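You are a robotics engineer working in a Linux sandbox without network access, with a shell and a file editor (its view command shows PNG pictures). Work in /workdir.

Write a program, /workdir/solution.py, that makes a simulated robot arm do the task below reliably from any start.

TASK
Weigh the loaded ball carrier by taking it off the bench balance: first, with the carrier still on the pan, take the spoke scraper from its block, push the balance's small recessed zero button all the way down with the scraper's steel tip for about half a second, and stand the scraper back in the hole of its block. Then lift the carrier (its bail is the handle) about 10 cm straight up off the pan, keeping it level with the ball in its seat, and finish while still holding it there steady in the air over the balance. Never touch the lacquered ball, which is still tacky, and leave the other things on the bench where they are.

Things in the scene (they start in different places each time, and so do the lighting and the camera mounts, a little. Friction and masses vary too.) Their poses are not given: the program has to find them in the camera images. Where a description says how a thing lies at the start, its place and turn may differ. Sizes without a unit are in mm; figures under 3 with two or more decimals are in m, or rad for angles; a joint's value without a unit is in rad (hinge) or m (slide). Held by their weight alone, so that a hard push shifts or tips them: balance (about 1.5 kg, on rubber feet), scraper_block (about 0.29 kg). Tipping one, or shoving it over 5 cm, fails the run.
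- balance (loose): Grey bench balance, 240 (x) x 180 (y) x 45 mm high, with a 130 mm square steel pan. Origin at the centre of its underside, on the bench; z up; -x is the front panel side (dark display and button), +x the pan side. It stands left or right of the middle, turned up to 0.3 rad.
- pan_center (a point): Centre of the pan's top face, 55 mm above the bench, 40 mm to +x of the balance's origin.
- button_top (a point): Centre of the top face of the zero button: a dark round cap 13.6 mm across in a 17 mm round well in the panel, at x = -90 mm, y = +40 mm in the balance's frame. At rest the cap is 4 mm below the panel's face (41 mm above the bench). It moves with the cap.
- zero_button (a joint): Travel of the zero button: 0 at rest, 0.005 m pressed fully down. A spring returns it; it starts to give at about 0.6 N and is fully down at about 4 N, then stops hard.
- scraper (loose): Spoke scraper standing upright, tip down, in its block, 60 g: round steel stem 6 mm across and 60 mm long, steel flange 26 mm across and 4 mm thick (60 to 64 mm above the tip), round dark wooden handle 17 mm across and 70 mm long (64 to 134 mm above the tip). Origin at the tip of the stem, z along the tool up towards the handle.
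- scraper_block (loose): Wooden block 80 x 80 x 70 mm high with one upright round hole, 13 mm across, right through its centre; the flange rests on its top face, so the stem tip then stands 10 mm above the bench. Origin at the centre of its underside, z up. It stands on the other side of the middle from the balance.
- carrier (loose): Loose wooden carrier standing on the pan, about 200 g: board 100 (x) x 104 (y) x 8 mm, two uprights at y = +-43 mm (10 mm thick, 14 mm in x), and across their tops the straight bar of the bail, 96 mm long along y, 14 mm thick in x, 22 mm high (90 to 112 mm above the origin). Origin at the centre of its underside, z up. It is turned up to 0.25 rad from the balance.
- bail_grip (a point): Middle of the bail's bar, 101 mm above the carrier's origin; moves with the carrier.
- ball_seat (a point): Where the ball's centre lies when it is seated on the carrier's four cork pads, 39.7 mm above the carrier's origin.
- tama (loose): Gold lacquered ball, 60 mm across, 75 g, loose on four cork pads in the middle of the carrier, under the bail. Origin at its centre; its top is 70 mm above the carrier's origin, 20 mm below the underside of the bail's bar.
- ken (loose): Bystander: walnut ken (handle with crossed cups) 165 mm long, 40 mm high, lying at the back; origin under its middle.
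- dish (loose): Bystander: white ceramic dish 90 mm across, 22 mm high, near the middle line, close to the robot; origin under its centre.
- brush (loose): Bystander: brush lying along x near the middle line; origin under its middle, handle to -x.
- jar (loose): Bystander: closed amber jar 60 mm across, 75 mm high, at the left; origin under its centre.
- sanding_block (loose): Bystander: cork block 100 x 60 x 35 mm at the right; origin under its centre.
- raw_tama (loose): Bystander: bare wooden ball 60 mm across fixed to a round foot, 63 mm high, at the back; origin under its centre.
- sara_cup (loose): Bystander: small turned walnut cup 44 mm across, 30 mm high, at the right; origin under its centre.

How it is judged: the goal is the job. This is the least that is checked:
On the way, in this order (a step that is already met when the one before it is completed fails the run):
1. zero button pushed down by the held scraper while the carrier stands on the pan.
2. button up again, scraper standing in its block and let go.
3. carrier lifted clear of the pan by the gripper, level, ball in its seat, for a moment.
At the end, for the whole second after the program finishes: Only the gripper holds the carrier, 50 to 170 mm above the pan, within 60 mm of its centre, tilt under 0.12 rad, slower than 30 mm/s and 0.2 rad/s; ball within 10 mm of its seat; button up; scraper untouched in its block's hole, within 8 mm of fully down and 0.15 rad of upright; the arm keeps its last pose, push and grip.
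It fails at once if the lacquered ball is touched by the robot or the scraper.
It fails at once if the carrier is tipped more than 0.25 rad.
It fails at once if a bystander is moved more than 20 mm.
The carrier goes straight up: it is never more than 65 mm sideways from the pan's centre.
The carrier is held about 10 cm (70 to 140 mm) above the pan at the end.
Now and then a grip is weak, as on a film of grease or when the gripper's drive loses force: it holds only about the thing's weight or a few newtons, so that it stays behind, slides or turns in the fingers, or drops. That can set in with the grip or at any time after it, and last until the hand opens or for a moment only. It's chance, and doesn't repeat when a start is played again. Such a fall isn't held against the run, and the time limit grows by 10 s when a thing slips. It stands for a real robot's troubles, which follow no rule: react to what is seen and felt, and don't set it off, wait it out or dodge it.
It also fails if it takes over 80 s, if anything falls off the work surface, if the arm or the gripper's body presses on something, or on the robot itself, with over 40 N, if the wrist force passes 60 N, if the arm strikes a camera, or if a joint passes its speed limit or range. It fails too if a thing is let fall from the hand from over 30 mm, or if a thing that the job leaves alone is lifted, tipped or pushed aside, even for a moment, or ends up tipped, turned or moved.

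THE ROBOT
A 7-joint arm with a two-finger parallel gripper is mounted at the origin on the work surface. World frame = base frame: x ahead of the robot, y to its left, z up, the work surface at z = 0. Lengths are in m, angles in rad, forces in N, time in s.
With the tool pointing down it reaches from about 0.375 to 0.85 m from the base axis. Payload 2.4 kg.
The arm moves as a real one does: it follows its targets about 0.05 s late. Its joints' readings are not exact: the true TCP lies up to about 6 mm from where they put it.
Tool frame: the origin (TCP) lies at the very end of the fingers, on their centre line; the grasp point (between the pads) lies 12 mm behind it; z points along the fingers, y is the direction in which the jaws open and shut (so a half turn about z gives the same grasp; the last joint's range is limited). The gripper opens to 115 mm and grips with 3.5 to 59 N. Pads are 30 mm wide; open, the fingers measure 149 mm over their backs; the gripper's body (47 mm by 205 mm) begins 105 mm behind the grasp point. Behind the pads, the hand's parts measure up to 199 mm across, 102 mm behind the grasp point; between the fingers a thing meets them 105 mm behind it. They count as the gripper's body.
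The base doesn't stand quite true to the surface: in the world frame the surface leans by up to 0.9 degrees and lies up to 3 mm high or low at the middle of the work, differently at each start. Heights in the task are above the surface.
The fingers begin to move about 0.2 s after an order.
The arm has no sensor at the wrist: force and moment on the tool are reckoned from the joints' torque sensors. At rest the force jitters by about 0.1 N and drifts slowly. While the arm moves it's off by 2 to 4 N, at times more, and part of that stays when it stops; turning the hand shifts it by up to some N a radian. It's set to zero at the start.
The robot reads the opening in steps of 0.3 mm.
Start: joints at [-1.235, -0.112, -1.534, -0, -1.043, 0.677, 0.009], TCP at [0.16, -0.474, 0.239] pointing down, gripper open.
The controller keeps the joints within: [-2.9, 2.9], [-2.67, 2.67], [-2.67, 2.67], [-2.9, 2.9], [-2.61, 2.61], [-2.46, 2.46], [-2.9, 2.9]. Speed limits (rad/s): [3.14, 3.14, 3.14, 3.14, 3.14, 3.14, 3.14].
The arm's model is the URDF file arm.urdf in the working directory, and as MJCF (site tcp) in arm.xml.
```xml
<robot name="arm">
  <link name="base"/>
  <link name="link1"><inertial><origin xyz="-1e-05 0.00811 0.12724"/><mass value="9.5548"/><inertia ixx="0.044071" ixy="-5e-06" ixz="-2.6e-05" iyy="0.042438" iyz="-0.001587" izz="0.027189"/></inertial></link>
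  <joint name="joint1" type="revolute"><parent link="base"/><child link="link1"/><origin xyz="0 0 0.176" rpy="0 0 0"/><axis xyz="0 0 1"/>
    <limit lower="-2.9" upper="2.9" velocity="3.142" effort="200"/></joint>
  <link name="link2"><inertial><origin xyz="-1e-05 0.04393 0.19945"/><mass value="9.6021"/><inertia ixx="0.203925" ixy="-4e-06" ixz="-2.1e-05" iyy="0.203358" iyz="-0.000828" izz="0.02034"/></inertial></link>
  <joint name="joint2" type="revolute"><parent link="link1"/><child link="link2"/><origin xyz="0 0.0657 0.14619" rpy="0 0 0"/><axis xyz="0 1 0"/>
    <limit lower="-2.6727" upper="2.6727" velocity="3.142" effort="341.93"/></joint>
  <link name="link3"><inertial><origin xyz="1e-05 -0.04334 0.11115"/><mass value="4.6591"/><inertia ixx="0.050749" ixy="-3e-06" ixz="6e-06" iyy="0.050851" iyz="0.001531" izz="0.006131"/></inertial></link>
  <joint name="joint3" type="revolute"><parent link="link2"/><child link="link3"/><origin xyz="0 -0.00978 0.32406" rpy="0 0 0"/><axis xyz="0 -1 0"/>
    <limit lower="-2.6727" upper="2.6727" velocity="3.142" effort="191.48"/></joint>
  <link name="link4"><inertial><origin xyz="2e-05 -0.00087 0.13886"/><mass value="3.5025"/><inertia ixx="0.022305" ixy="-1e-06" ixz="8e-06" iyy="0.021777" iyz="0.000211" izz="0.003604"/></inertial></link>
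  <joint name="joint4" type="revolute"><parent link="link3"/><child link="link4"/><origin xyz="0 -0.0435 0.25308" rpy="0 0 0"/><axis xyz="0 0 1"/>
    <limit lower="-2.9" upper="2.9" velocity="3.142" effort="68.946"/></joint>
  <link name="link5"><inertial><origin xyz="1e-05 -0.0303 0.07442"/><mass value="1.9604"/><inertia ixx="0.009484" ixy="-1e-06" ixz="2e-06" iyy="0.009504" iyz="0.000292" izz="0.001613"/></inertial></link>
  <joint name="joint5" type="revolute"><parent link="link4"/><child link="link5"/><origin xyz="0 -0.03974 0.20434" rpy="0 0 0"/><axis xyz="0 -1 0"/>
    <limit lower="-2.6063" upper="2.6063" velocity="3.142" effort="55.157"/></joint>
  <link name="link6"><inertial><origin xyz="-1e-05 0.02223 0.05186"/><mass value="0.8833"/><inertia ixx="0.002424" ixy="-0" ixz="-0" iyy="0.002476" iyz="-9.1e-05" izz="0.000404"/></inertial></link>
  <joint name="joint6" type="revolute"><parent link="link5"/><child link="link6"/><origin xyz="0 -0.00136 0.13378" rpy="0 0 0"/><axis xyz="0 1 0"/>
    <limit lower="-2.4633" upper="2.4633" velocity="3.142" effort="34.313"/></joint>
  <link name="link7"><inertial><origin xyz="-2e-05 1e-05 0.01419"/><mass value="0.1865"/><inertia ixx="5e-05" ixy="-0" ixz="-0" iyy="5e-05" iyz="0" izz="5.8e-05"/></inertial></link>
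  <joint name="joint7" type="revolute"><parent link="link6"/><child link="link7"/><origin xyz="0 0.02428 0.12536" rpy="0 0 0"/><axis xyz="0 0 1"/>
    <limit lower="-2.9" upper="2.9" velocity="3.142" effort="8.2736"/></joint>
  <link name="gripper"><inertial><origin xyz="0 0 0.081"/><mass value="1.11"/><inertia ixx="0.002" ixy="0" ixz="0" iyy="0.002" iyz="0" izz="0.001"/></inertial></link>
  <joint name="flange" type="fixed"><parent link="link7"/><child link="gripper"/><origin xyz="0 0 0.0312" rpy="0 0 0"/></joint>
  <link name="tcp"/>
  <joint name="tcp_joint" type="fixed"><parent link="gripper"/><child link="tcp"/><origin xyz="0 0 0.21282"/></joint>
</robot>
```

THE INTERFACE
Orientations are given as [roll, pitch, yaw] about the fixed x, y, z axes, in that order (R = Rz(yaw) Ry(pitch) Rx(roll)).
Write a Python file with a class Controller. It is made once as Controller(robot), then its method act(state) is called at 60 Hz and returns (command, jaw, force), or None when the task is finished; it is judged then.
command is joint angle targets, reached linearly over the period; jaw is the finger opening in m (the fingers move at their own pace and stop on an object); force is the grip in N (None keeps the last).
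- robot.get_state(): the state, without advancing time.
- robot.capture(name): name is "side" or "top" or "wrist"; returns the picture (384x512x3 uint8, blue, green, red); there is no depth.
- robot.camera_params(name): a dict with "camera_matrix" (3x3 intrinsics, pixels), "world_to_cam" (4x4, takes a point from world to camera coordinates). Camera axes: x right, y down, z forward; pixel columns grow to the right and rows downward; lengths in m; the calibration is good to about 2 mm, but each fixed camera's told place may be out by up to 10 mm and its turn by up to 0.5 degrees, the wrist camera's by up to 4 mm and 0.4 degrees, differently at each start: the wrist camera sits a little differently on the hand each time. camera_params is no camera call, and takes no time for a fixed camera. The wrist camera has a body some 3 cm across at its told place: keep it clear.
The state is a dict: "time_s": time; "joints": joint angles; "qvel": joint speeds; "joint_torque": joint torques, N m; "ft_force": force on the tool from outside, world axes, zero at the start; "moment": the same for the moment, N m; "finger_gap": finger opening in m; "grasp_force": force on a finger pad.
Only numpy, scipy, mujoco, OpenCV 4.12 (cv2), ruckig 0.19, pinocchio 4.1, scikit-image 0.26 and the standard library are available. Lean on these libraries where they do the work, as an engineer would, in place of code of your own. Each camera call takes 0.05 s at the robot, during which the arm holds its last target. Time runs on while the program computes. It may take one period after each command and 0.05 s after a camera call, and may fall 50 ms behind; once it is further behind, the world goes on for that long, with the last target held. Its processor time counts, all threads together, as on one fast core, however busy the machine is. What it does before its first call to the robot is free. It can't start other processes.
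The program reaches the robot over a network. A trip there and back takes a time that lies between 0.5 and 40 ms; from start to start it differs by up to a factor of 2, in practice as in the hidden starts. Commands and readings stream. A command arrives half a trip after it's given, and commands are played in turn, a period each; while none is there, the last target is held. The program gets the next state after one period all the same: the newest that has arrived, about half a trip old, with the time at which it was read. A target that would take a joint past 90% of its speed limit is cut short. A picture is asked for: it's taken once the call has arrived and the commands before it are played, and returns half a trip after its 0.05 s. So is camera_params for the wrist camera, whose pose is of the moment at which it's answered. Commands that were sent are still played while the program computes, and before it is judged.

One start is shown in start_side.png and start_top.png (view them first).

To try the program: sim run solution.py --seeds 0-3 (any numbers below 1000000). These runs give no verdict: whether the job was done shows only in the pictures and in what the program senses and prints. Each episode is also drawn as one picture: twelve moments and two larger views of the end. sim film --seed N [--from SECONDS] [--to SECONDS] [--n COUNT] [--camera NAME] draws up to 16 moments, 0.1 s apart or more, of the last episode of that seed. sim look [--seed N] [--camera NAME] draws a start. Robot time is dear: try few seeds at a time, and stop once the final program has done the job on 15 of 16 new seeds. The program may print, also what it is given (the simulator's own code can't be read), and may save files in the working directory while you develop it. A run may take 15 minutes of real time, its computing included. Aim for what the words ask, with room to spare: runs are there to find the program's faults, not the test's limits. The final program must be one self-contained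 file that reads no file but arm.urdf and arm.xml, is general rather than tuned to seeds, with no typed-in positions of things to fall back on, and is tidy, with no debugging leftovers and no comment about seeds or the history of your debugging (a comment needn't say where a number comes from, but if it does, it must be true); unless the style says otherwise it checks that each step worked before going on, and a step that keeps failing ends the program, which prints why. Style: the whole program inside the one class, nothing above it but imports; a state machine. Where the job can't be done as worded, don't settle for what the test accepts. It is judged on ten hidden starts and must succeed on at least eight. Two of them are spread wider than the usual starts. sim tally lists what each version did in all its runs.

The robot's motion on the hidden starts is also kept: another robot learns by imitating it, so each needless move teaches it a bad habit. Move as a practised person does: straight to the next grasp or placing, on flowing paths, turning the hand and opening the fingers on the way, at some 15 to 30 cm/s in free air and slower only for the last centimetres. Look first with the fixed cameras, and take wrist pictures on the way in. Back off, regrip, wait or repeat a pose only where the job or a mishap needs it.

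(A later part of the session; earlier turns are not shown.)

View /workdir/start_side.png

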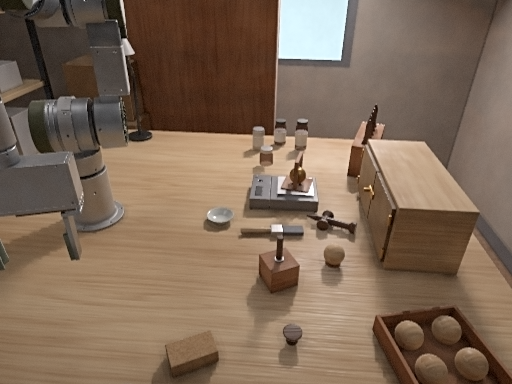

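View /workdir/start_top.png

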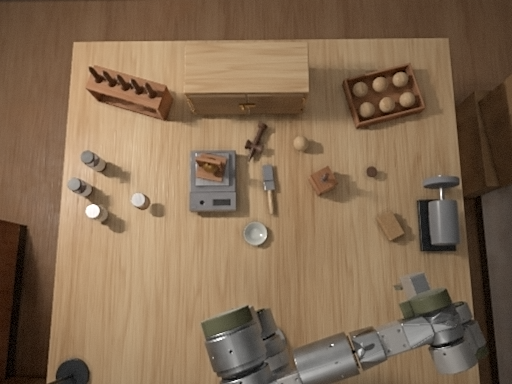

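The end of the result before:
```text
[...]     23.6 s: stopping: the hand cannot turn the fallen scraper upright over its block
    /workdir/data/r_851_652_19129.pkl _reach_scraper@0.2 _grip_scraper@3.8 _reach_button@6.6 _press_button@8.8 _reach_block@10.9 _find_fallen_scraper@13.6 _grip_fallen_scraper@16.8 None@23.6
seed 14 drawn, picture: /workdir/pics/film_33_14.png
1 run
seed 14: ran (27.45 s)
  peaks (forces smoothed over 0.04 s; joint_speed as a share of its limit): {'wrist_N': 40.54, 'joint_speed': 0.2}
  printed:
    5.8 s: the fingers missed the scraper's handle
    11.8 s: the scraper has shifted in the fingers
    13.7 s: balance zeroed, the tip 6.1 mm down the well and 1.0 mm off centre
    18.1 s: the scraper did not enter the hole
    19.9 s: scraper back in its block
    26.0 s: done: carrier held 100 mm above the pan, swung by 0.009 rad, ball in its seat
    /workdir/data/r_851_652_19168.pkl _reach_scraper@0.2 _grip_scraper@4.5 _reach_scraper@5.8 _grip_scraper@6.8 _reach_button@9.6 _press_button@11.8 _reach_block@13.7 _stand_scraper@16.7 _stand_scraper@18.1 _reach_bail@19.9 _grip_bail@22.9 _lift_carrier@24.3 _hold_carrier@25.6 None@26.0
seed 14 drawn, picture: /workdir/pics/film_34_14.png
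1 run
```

```bash
cd /workdir && python3 dev/show.py 19168
```

View /tmp/v.png

View /tmp/s.png

```text
2 4.5 _reach_scraper _fit_block [493.3 306.8 -31. ] [-0.011 -0.     0.225] 0.85
2 4.5 _reach_scraper _see_standing_scraper [496.4 311.8 -21. ] [-0.011 -0.     0.225] 1.0
2 4.5 _reach_scraper _see_standing_scraper [496.3 311.6 -20.9] [-0.004 -0.006  0.225] 0.7
3 6.8 _reach_scraper _fit_block [496.6 313.9 -13.2] [-0.008  0.001  0.208] 0.81
3 6.8 _reach_scraper _see_standing_scraper [496.8 316.2  -3.2] [-0.008  0.001  0.208] 1.0
3 6.8 _reach_scraper _see_standing_scraper [496.7 316.1  -3.1] [-0.004  0.003  0.208] 0.75
4 8.6 _grip_scraper _fit_gripped_scraper [ 2.2  0.1 73.7] [-3.141 -0.001 -0.   ] 0.46
5 11.8 _reach_button _fit_hanging_scraper [-0.8  0.1 65.6] [ 3.139  0.006 -0.   ] 0.68
5 11.8 _reach_button _fit_balance [ 550.9 -198.5   -5.4] [-0.005  0.     0.22 ] 1.0
6 13.7 _press_button _fit_hanging_scraper [-0.8  0.1 65.6] [ 3.139  0.006 -0.   ] 0.85
6 13.7 _press_button _fit_balance [ 551.5 -198.8   -5. ] [-0.005  0.     0.218] 0.95
7 16.7 _reach_block _fit_hanging_scraper [-0.6  0.1 65.6] [ 3.138  0.007 -0.   ] 0.74
7 16.7 _reach_block _fit_block [497.2 311.7 -13. ] [-0.008  0.001  0.222] 0.73
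7 16.7 _reach_block _fit_block [497.2 311.7 -13. ] [0.001 0.001 0.223] 0.73
7 16.7 _reach_block _see_hole [496.9 315.1 -13. ] [-0.008  0.001  0.222] 0.62
8 17.5 _stand_scraper _fit_hanging_scraper [ 1.5  0.4 72.3] [ 3.137  0.011 -0.   ] 0.74
8 17.5 _stand_scraper _fit_block [498.6 310.4 -13. ] [-0.007  0.001  0.222] 0.77
8 17.5 _stand_scraper _fit_block [498.7 310.4 -13. ] [0.    0.    0.222] 0.77
9 19.9 _stand_scraper _see_standing_scraper [499.2 310.7  -3. ] [-0.007  0.001  0.222] 1.0
9 19.9 _stand_scraper _see_standing_scraper [499.  311.1  -2.7] [0.003 0.007 0.222] 0.67
10 22.9 _reach_bail _fit_balance [ 549.4 -199.    -3.9] [0.001 0.001 0.216] 0.88
10 22.9 _reach_bail _fit_board [ 588.7 -186.9   51.3] [0.    0.    0.283] 1.0
10 22.9 _reach_bail _fit_carrier [ 589.  -186.4   50.9] [0.002 0.009 0.282] 0.82
11 24.3 _grip_bail _fit_board [ 589.3 -186.2   53. ] [0.002 0.009 0.281] 1.0
12 25.8 _hold_carrier _fit_board [ 589.6 -186.5  150.9] [0.002 0.009 0.278] 0.95
13 26.0 _hold_carrier _fit_board [ 589.6 -186.6  150.9] [0.002 0.009 0.279] 0.95
```

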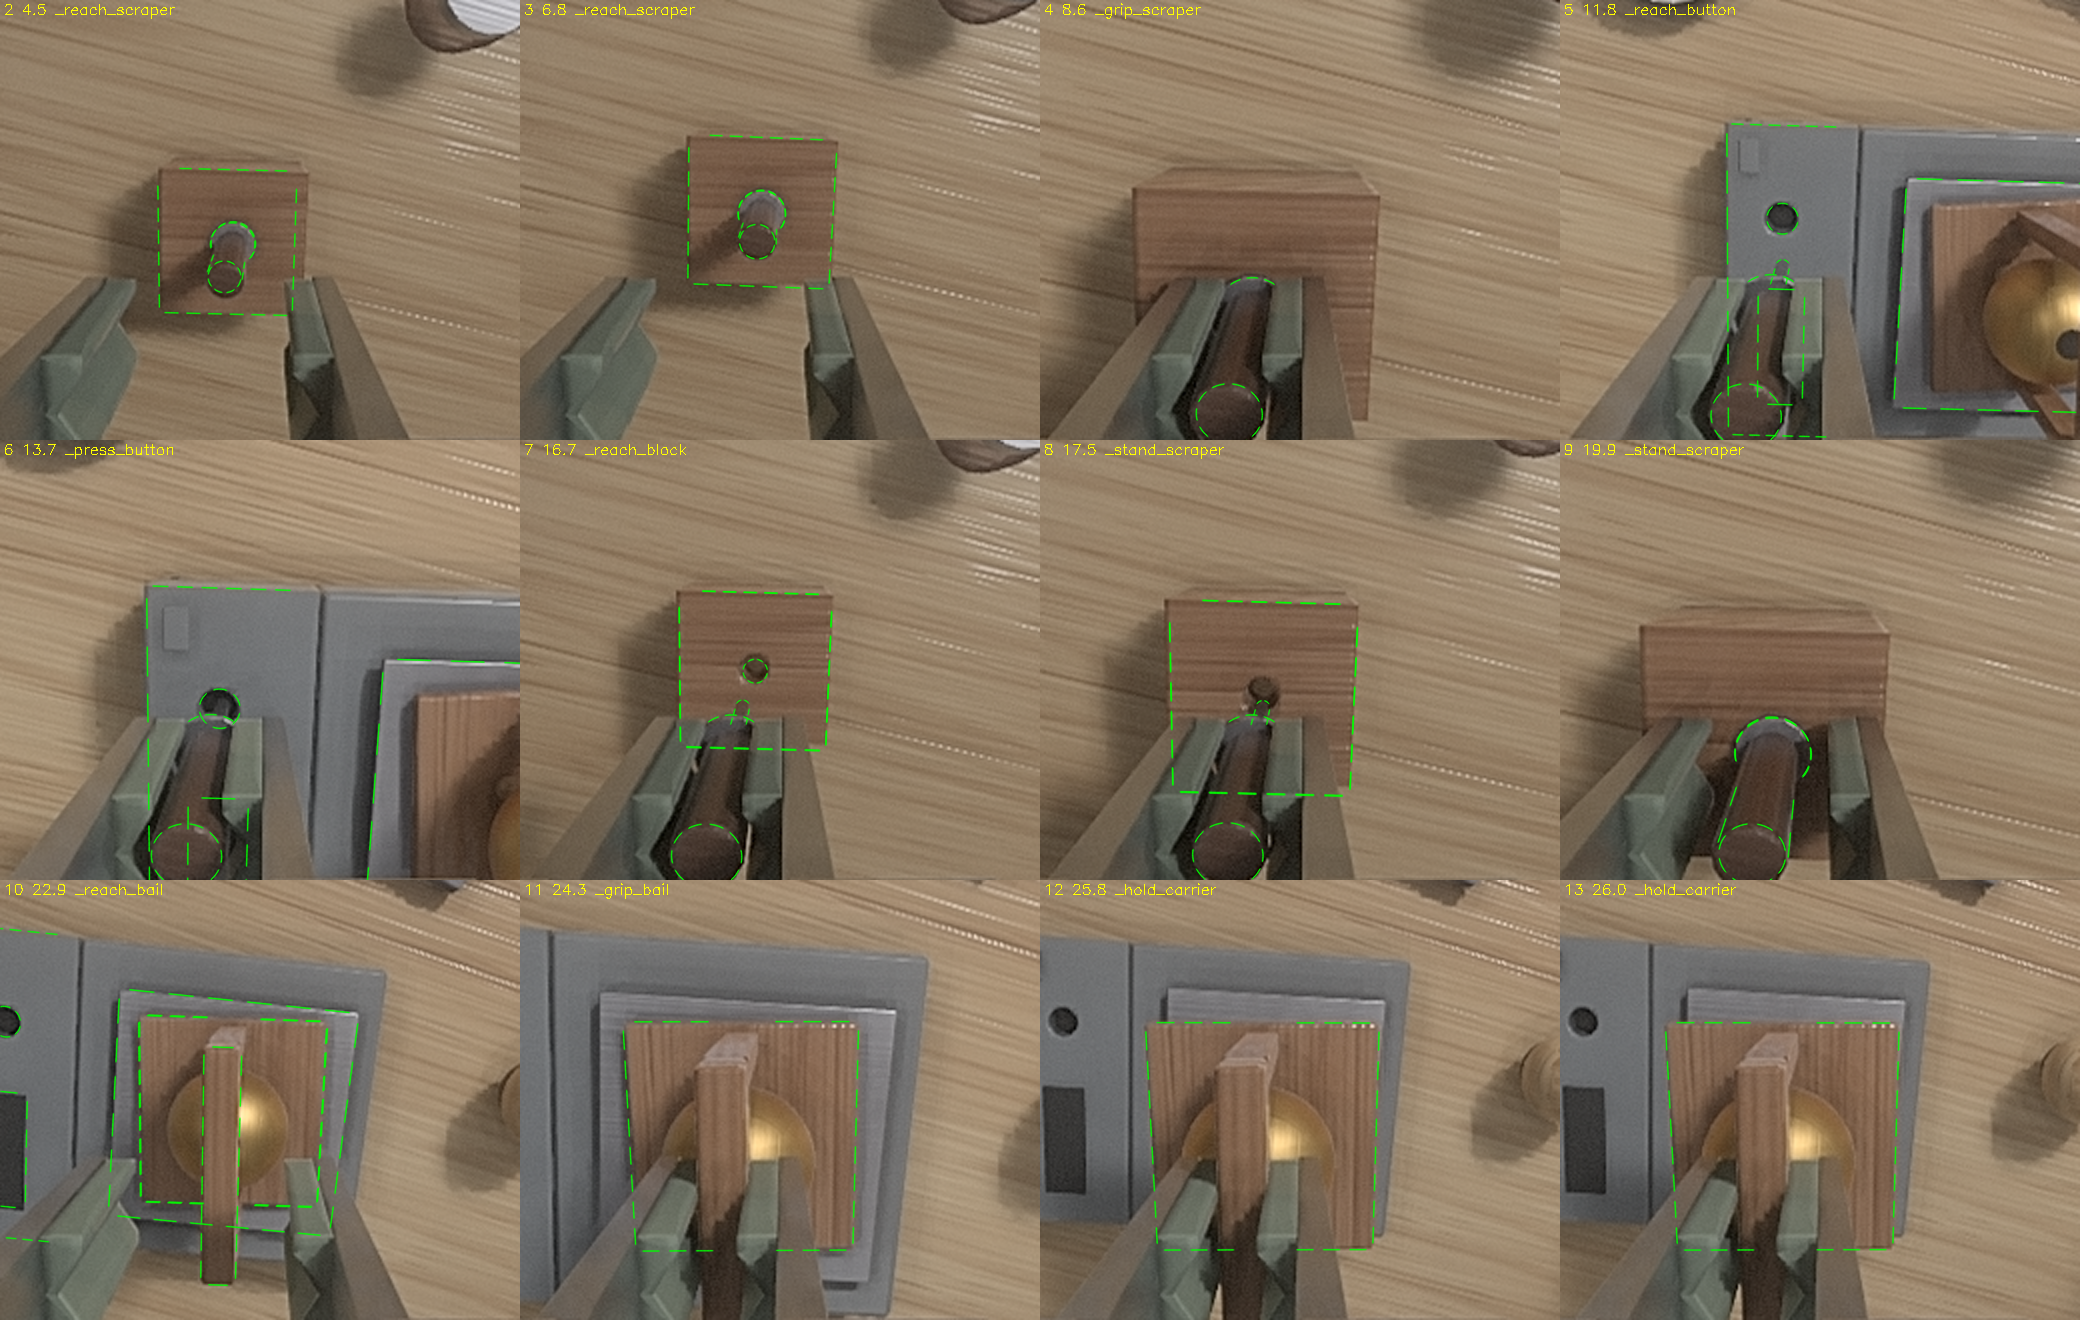

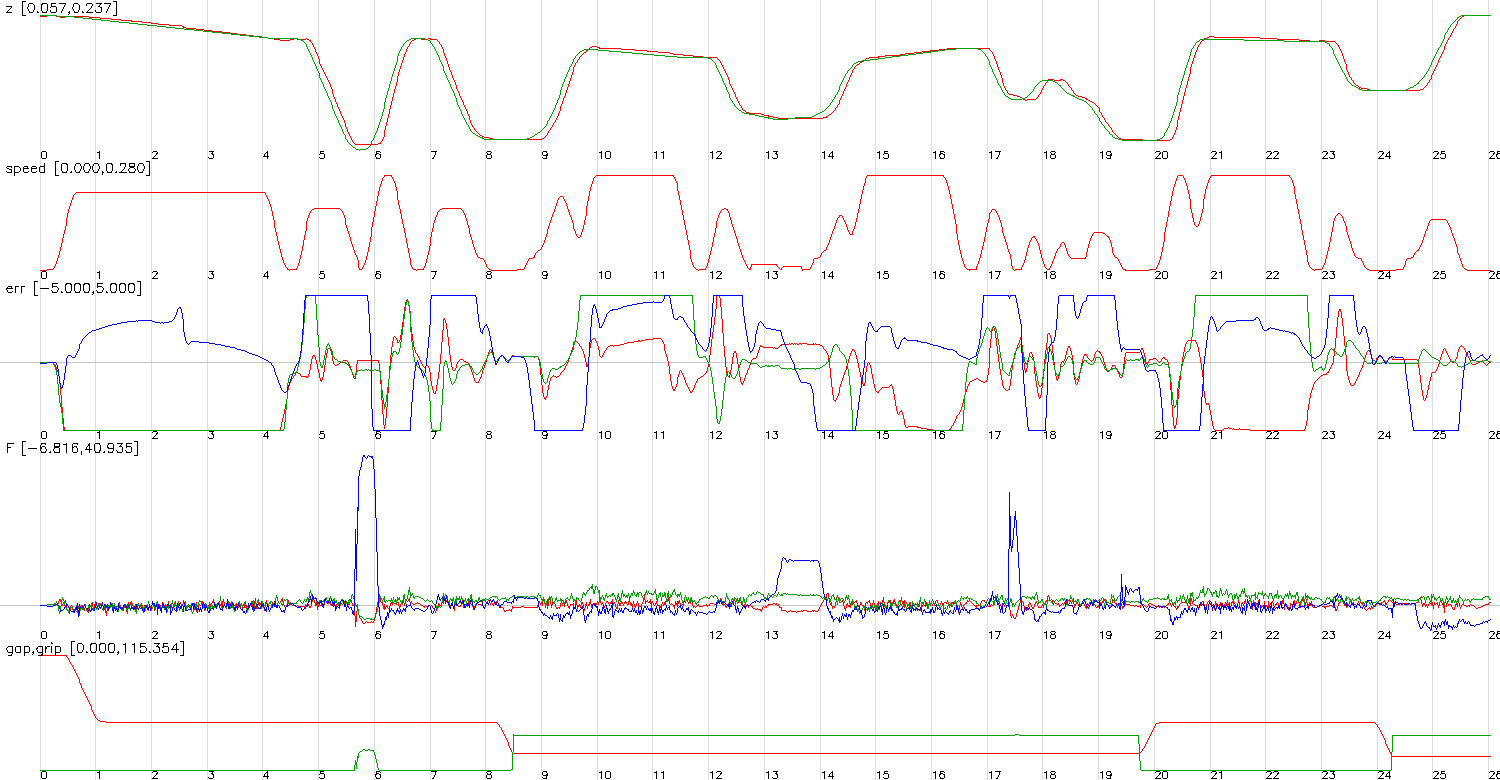

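```bash
cd /workdir && cat dev/replay.py; cat > /tmp/c.py <<'E'
import sys; sys.path.insert(0,'/workdir/dev')
from replay import *
import glob
seen=set(); o=[]
for f in sorted(glob.glob('/workdir/data/r_*.pkl'),key=lambda f:f[-9:]):
    D=pickle.load(open(f,'rb'))
    zs=[(v['state'][1:9],round(T[2,3]*1e3,1),round(sh,2)) for v in D['views'] for nm,T,sh,px in v['fits'] if nm in('_fit_block','_fit_balance')]
    print(f[-17:-4],zs[:6])
D=load('19168')
for i in (2,3,7):
    v=D['views'][i]; c,w=getview(v); x,y,W,H=170,110,140,140
    im=v['im'][y:y+H,x:x+W]; m=w.maps[y:y+H,x:x+W]
    t=[im]+[cv2.cvtColor(cv2.normalize(m[...,k],None,0,255,cv2.NORM_MINMAX).astype('u1'),cv2.COLOR_GRAY2BGR) for k in range(3)]
    o.append(cv2.resize(np.hstack(t),None,fx=3,fy=3,interpolation=cv2.INTER_CUBIC))
cv2.imwrite('/tmp/v.png',np.vstack(o))
E
python3 /tmp/c.py
```

View /tmp/v.png

```text
# offline re-run of the vision on logged pictures
import sys,time,glob; sys.path.insert(0,'/workdir/dev'); sys.path.insert(0,'/workdir')
from show import *; from solution import Controller
class Fake:
    def get_state(s): return dict(time_s=0,joints=np.zeros(7),finger_gap=s.v['gap'])
    def capture(s,n): return s.v['im']
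class C(Controller):
    def _tool(s,j=None): return s.robot.v['tool']
    def _fit(s,view,pose,edges,*a,**k):
        T,sh=super()._fit(view,pose,edges,*a,**k); s.fits.append((sys._getframe(1).f_code.co_name,T,sh,s._project(view,s._apply(T,edges)))); return T,sh
def getview(v):
    c=C(Fake()); c.robot.v=v; c.fits=[]; c.sensed=dict(time_s=v['t'])
    for k,x in v['known'].items(): setattr(c,k,None if x is None else x.copy())
    c.camera_matrix=v['K']; g=c._wrist_view()
    try:
        while True: next(g)
    except StopIteration as e: return c,e.value
def P(T): return '%s %s'%((T[:3,3]*1e3).round(1),Rotation.from_matrix(T[:3,:3]).as_euler('xyz').round(3))
def replay(D):
    for v in D['views']:
        if v['tool'] is None: continue
        t=time.process_time(); c,w=getview(v); st=v['state']; r=None
        if st=='_reach_scraper': r=c._see_block(w,.006),c._see_standing_scraper(w)
        elif st=='_reach_button': c._see_held_scraper(w); r=c._see_balance(w)
        elif st=='_press_button': c._see_held_scraper(w,True)
        elif st=='_reach_block': c._see_held_scraper(w); r=c._see_block(w,.004 if c._slanted() else .0005); c._see_hole(w)
        elif st=='_stand_scraper': r=c._see_standing_scraper(w)
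        elif st=='_reach_bail': r=c._see_balance(w),c._see_carrier(w)
        elif st=='_grip_bail': r=c._fit_board(w,c.carrier,.006)[1]
        elif st=='_hold_carrier': T,sh=c._fit_board(w,w.tool@c.held,.012); r=c._ball_seated(w,T)
        elif st=='_find_fallen_scraper': T=c._find_lying_scraper(w,v['tool'][:2,3]-.07*v['tool'][:2,0]); r=None if T is None else P(T)
        elif st=='_grip_fallen_scraper': r=c._fit_whole_scraper(w,c.scraper,(0.004, 0.004, 0.003, 0.04, 0.04, 0.06),(0.004, 0.004, 0, 0, 0, 0.05)); r=P(r[0]),r[1]
        v['fits']=c.fits; v['r']=r; v['cpu']=time.process_time()-t
    return D
if __name__=='__main__':
    Ds=[replay(load(k)) for k in sys.argv[1:]]
    cv2.imwrite('/tmp/v.png',np.vstack([views(D,n=5) for D in Ds])); print([(v.get('r'),round(v.get('cpu',0),3)) for D in Ds for v in D['views']])
989_660_16849 [('reach_sc', np.float64(-10.5), np.float64(0.61)), ('reach_sc', np.float64(-22.2), np.float64(0.85)), ('reach_sc', np.float64(-25.1), np.float64(0.82)), ('reach_sc', np.float64(-26.5), np.float64(0.82)), ('reach_sc', np.float64(-26.6), np.float64(0.82))]
358_943_16853 [('reach_sc', np.float64(-6.8), np.float64(1.0)), ('reach_sc', np.float64(-8.5), np.float64(1.0)), ('reach_sc', np.float64(-8.7), np.float64(1.0)), ('reach_sc', np.float64(-8.7), np.float64(0.95)), ('reach_sc', np.float64(-9.0), np.float64(1.0))]
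358_943_16966 [('reach_sc', np.float64(-6.3), np.float64(1.0)), ('grip_scr', np.float64(-8.3), np.float64(0.29)), ('reach_bu', np.float64(-2.1), np.float64(0.98)), ('reach_bl', np.float64(-4.5), np.float64(0.61)), ('reach_bl', np.float64(-3.7), np.float64(0.44)), ('reach_bl', np.float64(-2.6), np.float64(0.44))]
989_660_16970 [('reach_sc', np.float64(-5.6), np.float64(1.0)), ('grip_scr', np.float64(-7.7), np.float64(0.47)), ('reach_bu', np.float64(-9.7), np.float64(0.94)), ('reach_bl', np.float64(-7.0), np.float64(1.0)), ('reach_ba', np.float64(-8.2), np.float64(1.0))]
739_832_16972 [('reach_sc', np.float64(1.3), np.float64(1.0)), ('grip_scr', np.float64(-6.8), np.float64(0.2)), ('reach_bu', np.float64(-0.5), np.float64(0.97)), ('reach_bl', np.float64(1.4), np.float64(0.93)), ('reach_ba', np.float64(-1.6), np.float64(0.96))]
643_841_17605 [('reach_sc', np.float64(-3.5), np.float64(0.95)), ('reach_bu', np.float64(-4.5), np.float64(0.97)), ('reach_bl', np.float64(-3.5), np.float64(1.0)), ('reach_ba', np.float64(-3.8), np.float64(0.94))]
670_867_17605 [('reach_sc', np.float64(-3.3), np.float64(1.0)), ('reach_bu', np.float64(-2.8), np.float64(0.97)), ('reach_bl', np.float64(-3.3), np.float64(1.0)), ('reach_ba', np.float64(-2.5), np.float64(1.0))]
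772_922_17606 [('reach_sc', np.float64(-3.1), np.float64(1.0)), ('reach_bu', np.float64(-0.1), np.float64(0.97)), ('reach_bl', np.float64(-2.9), np.float64(1.0)), ('reach_ba', np.float64(0.3), np.float64(0.98))]
413_754_17607 [('reach_sc', np.float64(1.9), np.float64(1.0)), ('reach_bu', np.float64(-9.2), np.float64(1.0)), ('reach_bl', np.float64(2.0), np.float64(0.92)), ('reach_ba', np.float64(-7.7), np.float64(0.86))]
245_999_17670 [('reach_sc', np.float64(-7.7), np.float64(0.21)), ('reach_sc', np.float64(-12.9), np.float64(0.21)), ('reach_sc', np.float64(-7.7), np.float64(0.25)), ('reach_sc', np.float64(-7.2), np.float64(0.21)), ('reach_sc', np.float64(-6.3), np.float64(0.12))]
782_655_17675 [('reach_sc', np.float64(-10.3), np.float64(1.0))]
782_655_18083 [('reach_sc', np.float64(-10.3), np.float64(1.0)), ('reach_bl', np.float64(-1.8), np.float64(0.91)), ('reach_bl', np.float64(-1.7), np.float64(0.92)), ('reach_bl', np.float64(-1.7), np.float64(1.0)), ('reach_bl', np.float64(-1.8), np.float64(1.0)), ('reach_bl', np.float64(-1.6), np.float64(1.0))]
894_739_18090 [('reach_sc', np.float64(-6.1), np.float64(1.0))]
245_999_18111 [('reach_sc', np.float64(-3.3), np.float64(0.85)), ('reach_bl', np.float64(-3.2), np.float64(1.0)), ('reach_bl', np.float64(-3.0), np.float64(1.0)), ('reach_sc', np.float64(-1.6), np.float64(0.81)), ('reach_bu', np.float64(-3.8), np.float64(1.0)), ('reach_bl', np.float64(-1.6), np.float64(0.73))]
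151_902_18401 [('reach_sc', np.float64(-2.7), np.float64(0.9))]
027_700_18469 [('reach_sc', np.float64(-4.7), np.float64(1.0)), ('reach_bu', np.float64(-4.9), np.float64(1.0)), ('press_bu', np.float64(-5.0), np.float64(0.92)), ('reach_sc', np.float64(-4.8), np.float64(0.89))]
851_652_18475 [('reach_sc', np.float64(-6.7), np.float64(0.95)), ('reach_bu', np.float64(-3.3), np.float64(1.0)), ('press_bu', np.float64(-3.6), np.float64(0.94))]
655_914_18513 [('reach_sc', np.float64(-4.9), np.float64(0.91)), ('reach_sc', np.float64(-1.6), np.float64(1.0)), ('reach_bu', np.float64(0.0), np.float64(1.0)), ('press_bu', np.float64(0.1), np.float64(0.89)), ('reach_bl', np.float64(-1.6), np.float64(1.0)), ('reach_ba', np.float64(1.7), np.float64(0.94))]
168_676_18547 [('reach_sc', np.float64(-6.4), np.float64(0.91)), ('reach_bu', np.float64(0.2), np.float64(0.95)), ('press_bu', np.float64(-0.3), np.float64(0.94)), ('reach_bl', np.float64(-6.4), np.float64(1.0)), ('reach_ba', np.float64(0.5), np.float64(0.9)), ('reach_ba', np.float64(-0.7), np.float64(0.92))]
332_840_18741 [('reach_sc', np.float64(-1.8), np.float64(1.0)), ('reach_bl', np.float64(-5.5), np.float64(1.0)), ('stand_sc', np.float64(-5.8), np.float64(0.91)), ('stand_sc', np.float64(-6.0), np.float64(0.91)), ('stand_sc', np.float64(-6.3), np.float64(0.91)), ('reach_sc', np.float64(-2.4), np.float64(1.0))]
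851_652_18764 [('reach_sc', np.float64(-6.7), np.float64(0.95)), ('reach_bu', np.float64(-3.3), np.float64(1.0)), ('press_bu', np.float64(-3.5), np.float64(0.97))]
088_994_18797 [('reach_sc', np.float64(0.7), np.float64(0.96)), ('reach_bl', np.float64(-3.3), np.float64(1.0)), ('stand_sc', np.float64(-3.3), np.float64(0.94)), ('stand_sc', np.float64(-3.3), np.float64(1.0)), ('stand_sc', np.float64(-3.2), np.float64(1.0)), ('stand_sc', np.float64(-3.2), np.float64(0.94))]
068_648_18824 [('reach_sc', np.float64(1.8), np.float64(1.0)), ('reach_bl', np.float64(-0.4), np.float64(1.0)), ('stand_sc', np.float64(-0.4), np.float64(1.0)), ('reach_sc', np.float64(2.8), np.float64(0.95)), ('reach_bu', np.float64(-2.3), np.float64(0.98)), ('press_bu', np.float64(-2.0), np.float64(0.97))]
088_994_19093 [('reach_sc', np.float64(0.7), np.float64(0.96)), ('reach_sc', np.float64(1.7), np.float64(1.0)), ('reach_bl', np.float64(-3.3), np.float64(1.0)), ('reach_sc', np.float64(1.2), np.float64(0.95)), ('reach_sc', np.float64(1.3), np.float64(0.95)), ('reach_bu', np.float64(-5.8), np.float64(0.95))]
851_652_19129 [('reach_sc', np.float64(-6.7), np.float64(0.95)), ('reach_bu', np.float64(-3.2), np.float64(1.0)), ('press_bu', np.float64(-3.6), np.float64(0.95))]
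851_652_19168 [('reach_sc', np.float64(-31.0), np.float64(0.85)), ('reach_sc', np.float64(-13.2), np.float64(0.81)), ('reach_bu', np.float64(-5.4), np.float64(1.0)), ('press_bu', np.float64(-5.0), np.float64(0.95)), ('reach_bl', np.float64(-13.0), np.float64(0.73)), ('reach_bl', np.float64(-13.0), np.float64(0.73))]
```

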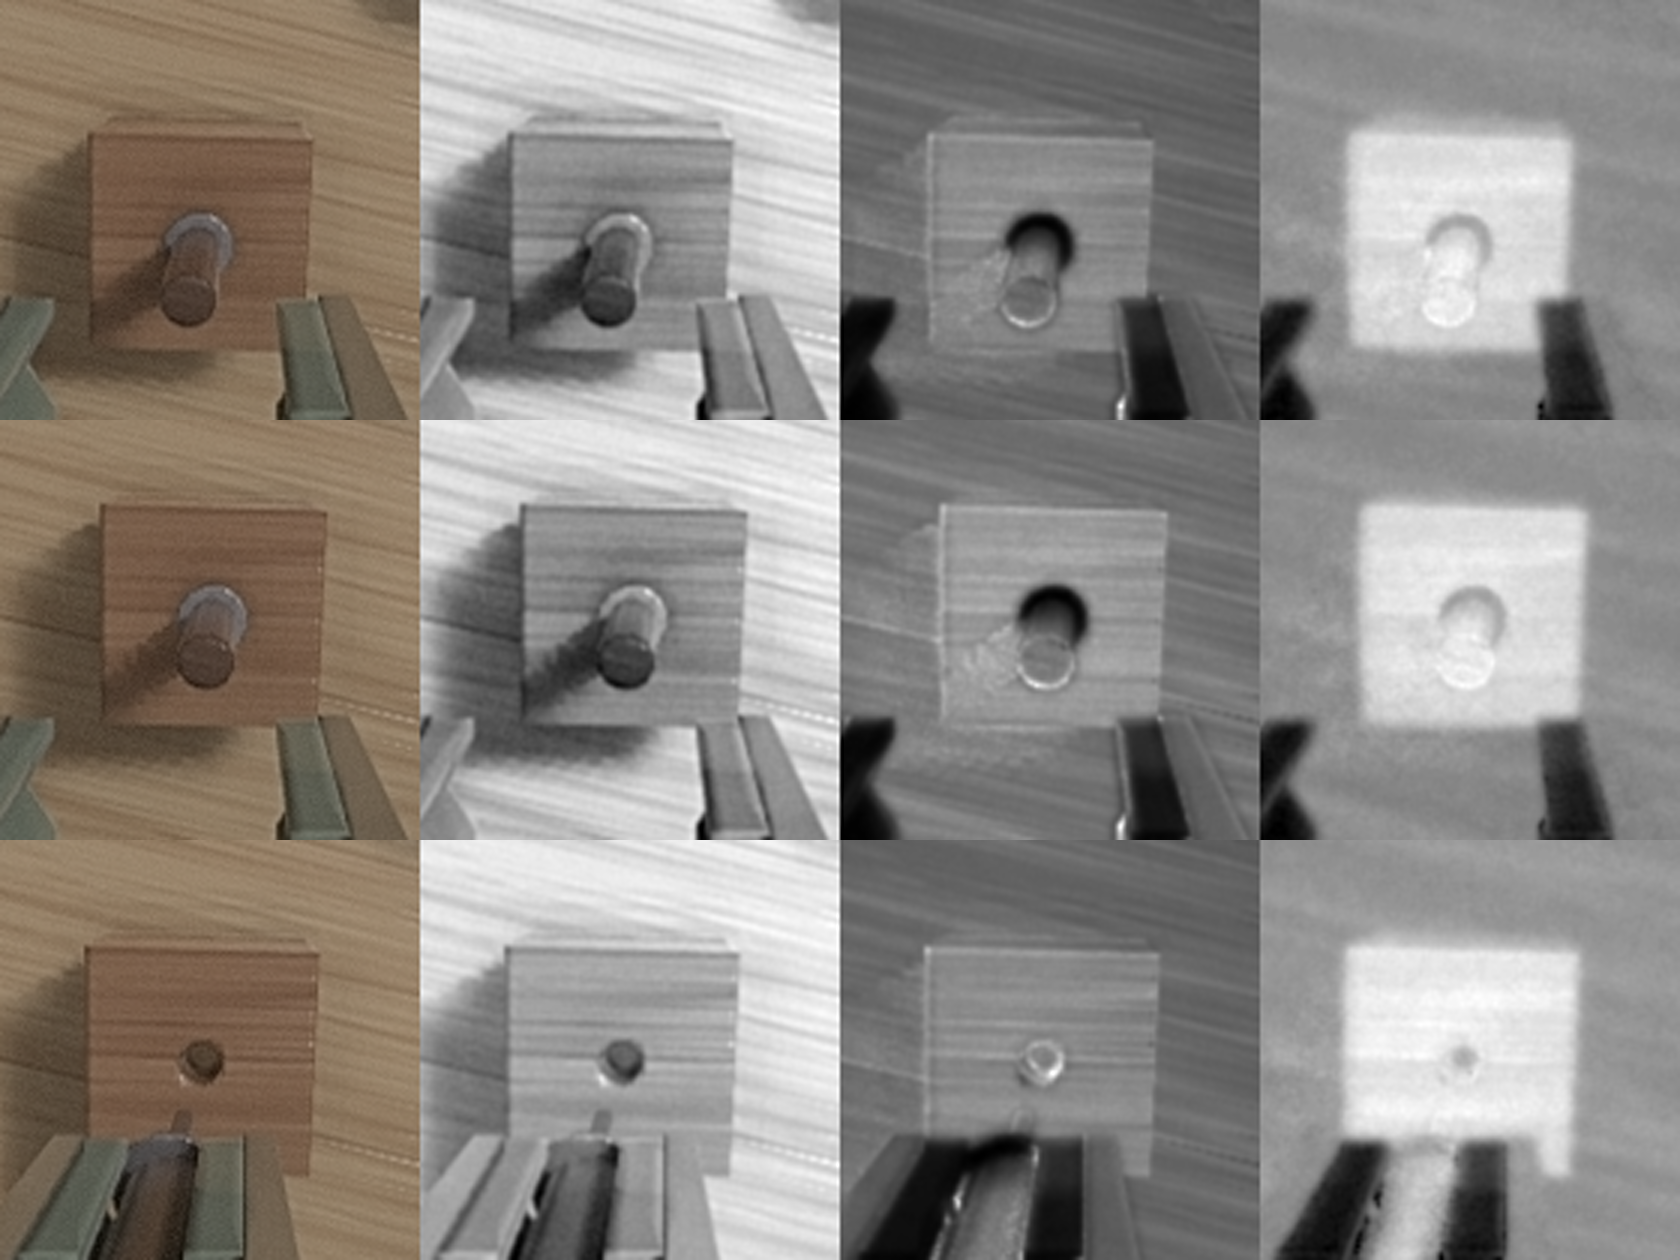

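```bash
cd /workdir && cat > /tmp/d.py <<'E'
import sys; sys.path.insert(0,'/workdir/dev')
from replay import *
import glob
o=[]; seen=set()
for f in sorted(glob.glob('/workdir/data/r_*.pkl'),key=lambda f:f[-9:]):
    D=pickle.load(open(f,'rb'))
    if '17670' in f: continue
    n=0
    for v in D['views']:
        if v['tool'] is None or v['state'] not in('_reach_scraper','_reach_block') or 'known' not in v: continue
        key=(f[-17:-10],v['state'],round(v['tool'][0,1]),n)
        if v['state']=='_reach_scraper': n=min(n+1,1)
        if key in seen: continue
        seen.add(key)
        c,w=getview(v); c.lying_hold=.106
        if v['state']=='_reach_block':
            if c._slanted(): continue
            c._see_held_scraper(w)
        else: c.held=None
        place=c.block[:2,3]; g,_=c._find_block(w,place-.1,place+.1,.003,0.)
        hidden=w.hidden.copy()
        if c.held is None: c._paint(w,hidden,c._scraper_hulls(g@c._frame([0,0,.01]))[1],3)
        r=[]
        top=c._rectangle(c.BLOCK,.07,piece=.013)
        for edges in (c._outline(w,g,c.BLOCK),top):
            T,sh=c._fit(w,g,edges,(0.01,0.01,.006,0.008,0.008,0.1),(0,0,8),hidden,signed=True,reaches=(9,5,3,2))
            T2,sh2=c._fit(w,T,top,(0.002,0.002,.004,0.004,0.004,0.02),(1,0.5,0),hidden,reaches=(3,2))
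            r.append('%6.1f %6.1f %6.1f %.2f > %6.1f %6.1f %6.1f %.2f'%(*T[:3,3]*1e3,sh,*T2[:3,3]*1e3,sh2))
        print(f[-17:-4],v['state'][7:10],' | '.join(r))
E
python3 /tmp/d.py
```

```text
989_660_16849 scr  445.8  123.6   -5.5 1.00 >  445.6  123.1   -5.0 0.74 |  443.0  115.6   -0.9 0.81 >  443.1  115.1   -0.6 0.62
989_660_16849 scr  445.6  123.7   -5.5 1.00 >  445.4  123.2   -5.2 0.75 |  443.3  116.7   -1.1 0.88 >  443.5  117.0   -1.8 0.71
358_943_16853 scr  618.2 -225.3   -6.1 1.00 >  617.9 -225.3   -6.4 0.95 |  613.4 -231.2   11.6 0.70 >  611.8 -231.5   16.2 0.75
358_943_16853 scr  618.6 -224.6   -7.0 1.00 >  618.1 -224.8   -6.2 0.95 |  615.6 -231.1    2.9 0.55 >  615.7 -230.7    4.9 0.75
358_943_16966 blo  615.3 -223.9   -3.5 1.00 >  614.5 -224.3   -7.6 1.00 |  613.0 -229.0   -3.9 1.00 >  612.3 -228.5   -9.1 0.88
989_660_16970 blo  443.4  123.8   -6.6 1.00 >  443.0  122.8   -6.9 0.81 |  441.7  119.0   -6.6 0.94 >  441.3  117.7   -5.6 0.88
739_832_16972 scr  518.9 -120.9    1.3 1.00 >  519.0 -121.0    0.7 0.85 |  516.5 -127.4    4.0 0.90 >  516.5 -127.6    5.2 0.95
739_832_16972 blo  516.3 -120.2    1.3 0.93 >  516.3 -120.4    1.8 0.93 |  514.7 -124.9    0.8 0.88 >  514.6 -125.3    1.1 0.75
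643_841_17605 scr  627.5  231.7   -3.5 0.95 >  628.7  231.0   -5.9 0.68 |  627.5  225.8    3.9 0.90 >  629.3  229.6   -5.8 0.95
643_841_17605 blo  627.6  230.2   -2.1 1.00 >  628.8  229.8   -3.5 0.87 |  626.5  226.3    6.1 0.93 >  627.1  228.8    2.5 0.73
670_867_17605 scr  483.6 -205.6   -3.3 1.00 >  483.9 -202.8   -6.7 0.93 |  483.3 -207.1   -0.8 0.81 >  483.6 -205.7   -2.1 0.87
670_867_17605 blo  483.3 -206.1   -2.0 1.00 >  483.7 -203.8   -1.5 1.00 |  482.5 -213.0   -2.3 1.00 >  482.8 -211.0   -1.5 0.87
772_922_17606 scr  582.9 -230.3   -3.1 1.00 >  582.9 -230.4   -2.5 0.89 |  581.6 -236.3    4.9 0.53 >  581.2 -237.3    9.0 0.59
772_922_17606 blo  582.6 -230.9   -0.6 1.00 >  581.8 -230.0   -7.5 0.93 |  581.6 -237.5   -1.1 0.93 >  581.5 -237.2   -0.8 0.87
413_754_17607 scr  500.1  306.4    2.0 1.00 >  501.3  307.3   -1.8 0.89 |  499.2  304.8    6.0 0.84 >  501.1  307.0   -0.7 0.89
413_754_17607 blo  499.9  306.2    2.9 0.92 >  501.0  306.8   -1.6 0.77 |  498.5  303.4    2.7 0.85 >  501.1  306.4   -2.1 0.92
782_655_17675 scr  605.5 -235.8  -10.3 1.00 >  605.9 -235.8   -9.9 0.82 |  604.0 -238.2   -3.3 0.95 >  604.5 -237.4   -4.5 0.82
894_739_18090 scr  465.4 -281.6   -6.1 1.00 >  465.4 -281.7   -5.5 1.00 |  463.2 -287.1   -5.5 0.77 >  463.2 -287.6   -5.4 0.95
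245_999_18111 scr  490.6  269.1   -3.3 0.85 >  491.3  271.1   -8.7 0.90 |  491.1  266.6    1.3 0.70 >  491.5  267.2   -0.0 0.70
245_999_18111 scr  490.0  267.9   -1.4 0.81 >  490.7  270.2   -6.9 0.95 |  490.3  265.4    3.6 0.67 >  490.1  266.6    2.3 0.76
245_999_18111 blo  488.7  268.2    2.5 1.00 >  490.1  270.5   -6.6 0.87 |  490.0  264.6    3.9 0.87 >  491.4  267.4   -5.6 0.87
151_902_18401 scr  495.0  187.3   -2.7 0.90 >  495.0  187.2   -1.7 0.90 |  494.3  185.5    1.1 0.95 >  495.0  186.8   -1.2 0.90
027_700_18469 scr  626.4 -136.2   -4.7 1.00 >  627.7 -136.3   -8.2 0.90 |  625.2 -138.9    0.2 0.90 >  627.4 -137.0   -7.4 0.90
027_700_18469 scr  626.7 -135.5   -4.0 0.89 >  627.9 -136.1   -7.5 0.89 |  625.6 -139.2    0.4 0.95 >  627.7 -136.7   -6.6 0.84
851_652_18475 scr  495.6  317.8   -6.7 0.95 >  496.1  317.9   -6.7 0.95 |  495.8  315.4   -2.4 0.86 >  496.0  317.1   -5.6 0.86
655_914_18513 scr  588.4  134.1   -4.9 0.91 >  589.1  133.9   -4.6 1.00 |  586.8  128.1    8.8 1.00 >  587.6  127.8    9.3 0.95
655_914_18513 scr  588.8  132.4   -1.2 1.00 >  589.5  132.4   -1.2 0.71 |  588.1  129.8    5.2 0.90 >  589.3  131.8    0.7 0.71
655_914_18513 blo  587.5  132.5   -0.9 1.00 >  589.0  132.9   -2.6 0.88 |  587.0  129.6    5.3 0.88 >  589.0  132.5   -1.1 0.88
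168_676_18547 scr  465.3 -202.7   -6.4 0.91 >  464.9 -203.2   -4.0 0.95 |  464.8 -203.6   -4.1 0.91 >  464.8 -203.4   -3.7 0.95
168_676_18547 blo  464.7 -201.9   -5.7 1.00 >  464.9 -203.4   -4.7 0.93 |  465.1 -205.6   -5.7 0.94 >  465.0 -203.5   -4.5 0.93
332_840_18741 scr  587.7  369.4   -1.8 1.00 >  589.1  370.3   -5.7 0.95 |  584.3  365.7   11.7 0.70 >  584.7  365.9   11.5 0.80
332_840_18741 scr  585.5  365.6   -1.9 1.00 >  587.2  366.6   -6.9 1.00 |  584.1  363.2    5.0 0.71 >  584.1  364.0    5.9 0.81
088_994_18797 scr  571.8  162.6    0.7 0.96 >  573.7  164.6   -7.7 0.96 |  571.7  162.1    1.4 0.96 >  573.6  164.1   -7.4 0.96
068_648_18824 scr  573.7  259.2    1.8 1.00 >  574.6  259.4    0.4 0.91 |  573.1  257.6    5.8 0.91 >  574.4  259.2    1.0 0.96
068_648_18824 scr  572.4  259.7    2.8 0.95 >  573.6  259.7    0.3 0.90 |  573.1  257.5    5.2 0.86 >  574.4  259.2    0.5 0.90
088_994_19093 scr  571.0  162.5    1.7 1.00 >  572.9  164.4   -5.5 0.85 |  570.3  159.6    5.6 0.85 >  572.0  161.8   -0.6 0.95
851_652_19168 scr  493.3  306.8  -31.0 0.85 >  495.5  311.2  -23.2 0.71 |  495.3  318.0   -4.7 1.00 >  496.3  317.5   -7.8 0.90
851_652_19168 scr  496.8  314.4   -7.7 0.86 >  497.1  316.7   -9.3 0.90 |  496.0  318.1   -3.8 1.00 >  496.6  317.7   -7.0 0.95
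851_652_19168 blo  496.7  312.4   -3.7 1.00 >  496.9  314.8  -10.6 1.00 |  495.4  318.0   -4.0 1.00 >  496.3  317.5  -10.6 1.00
```

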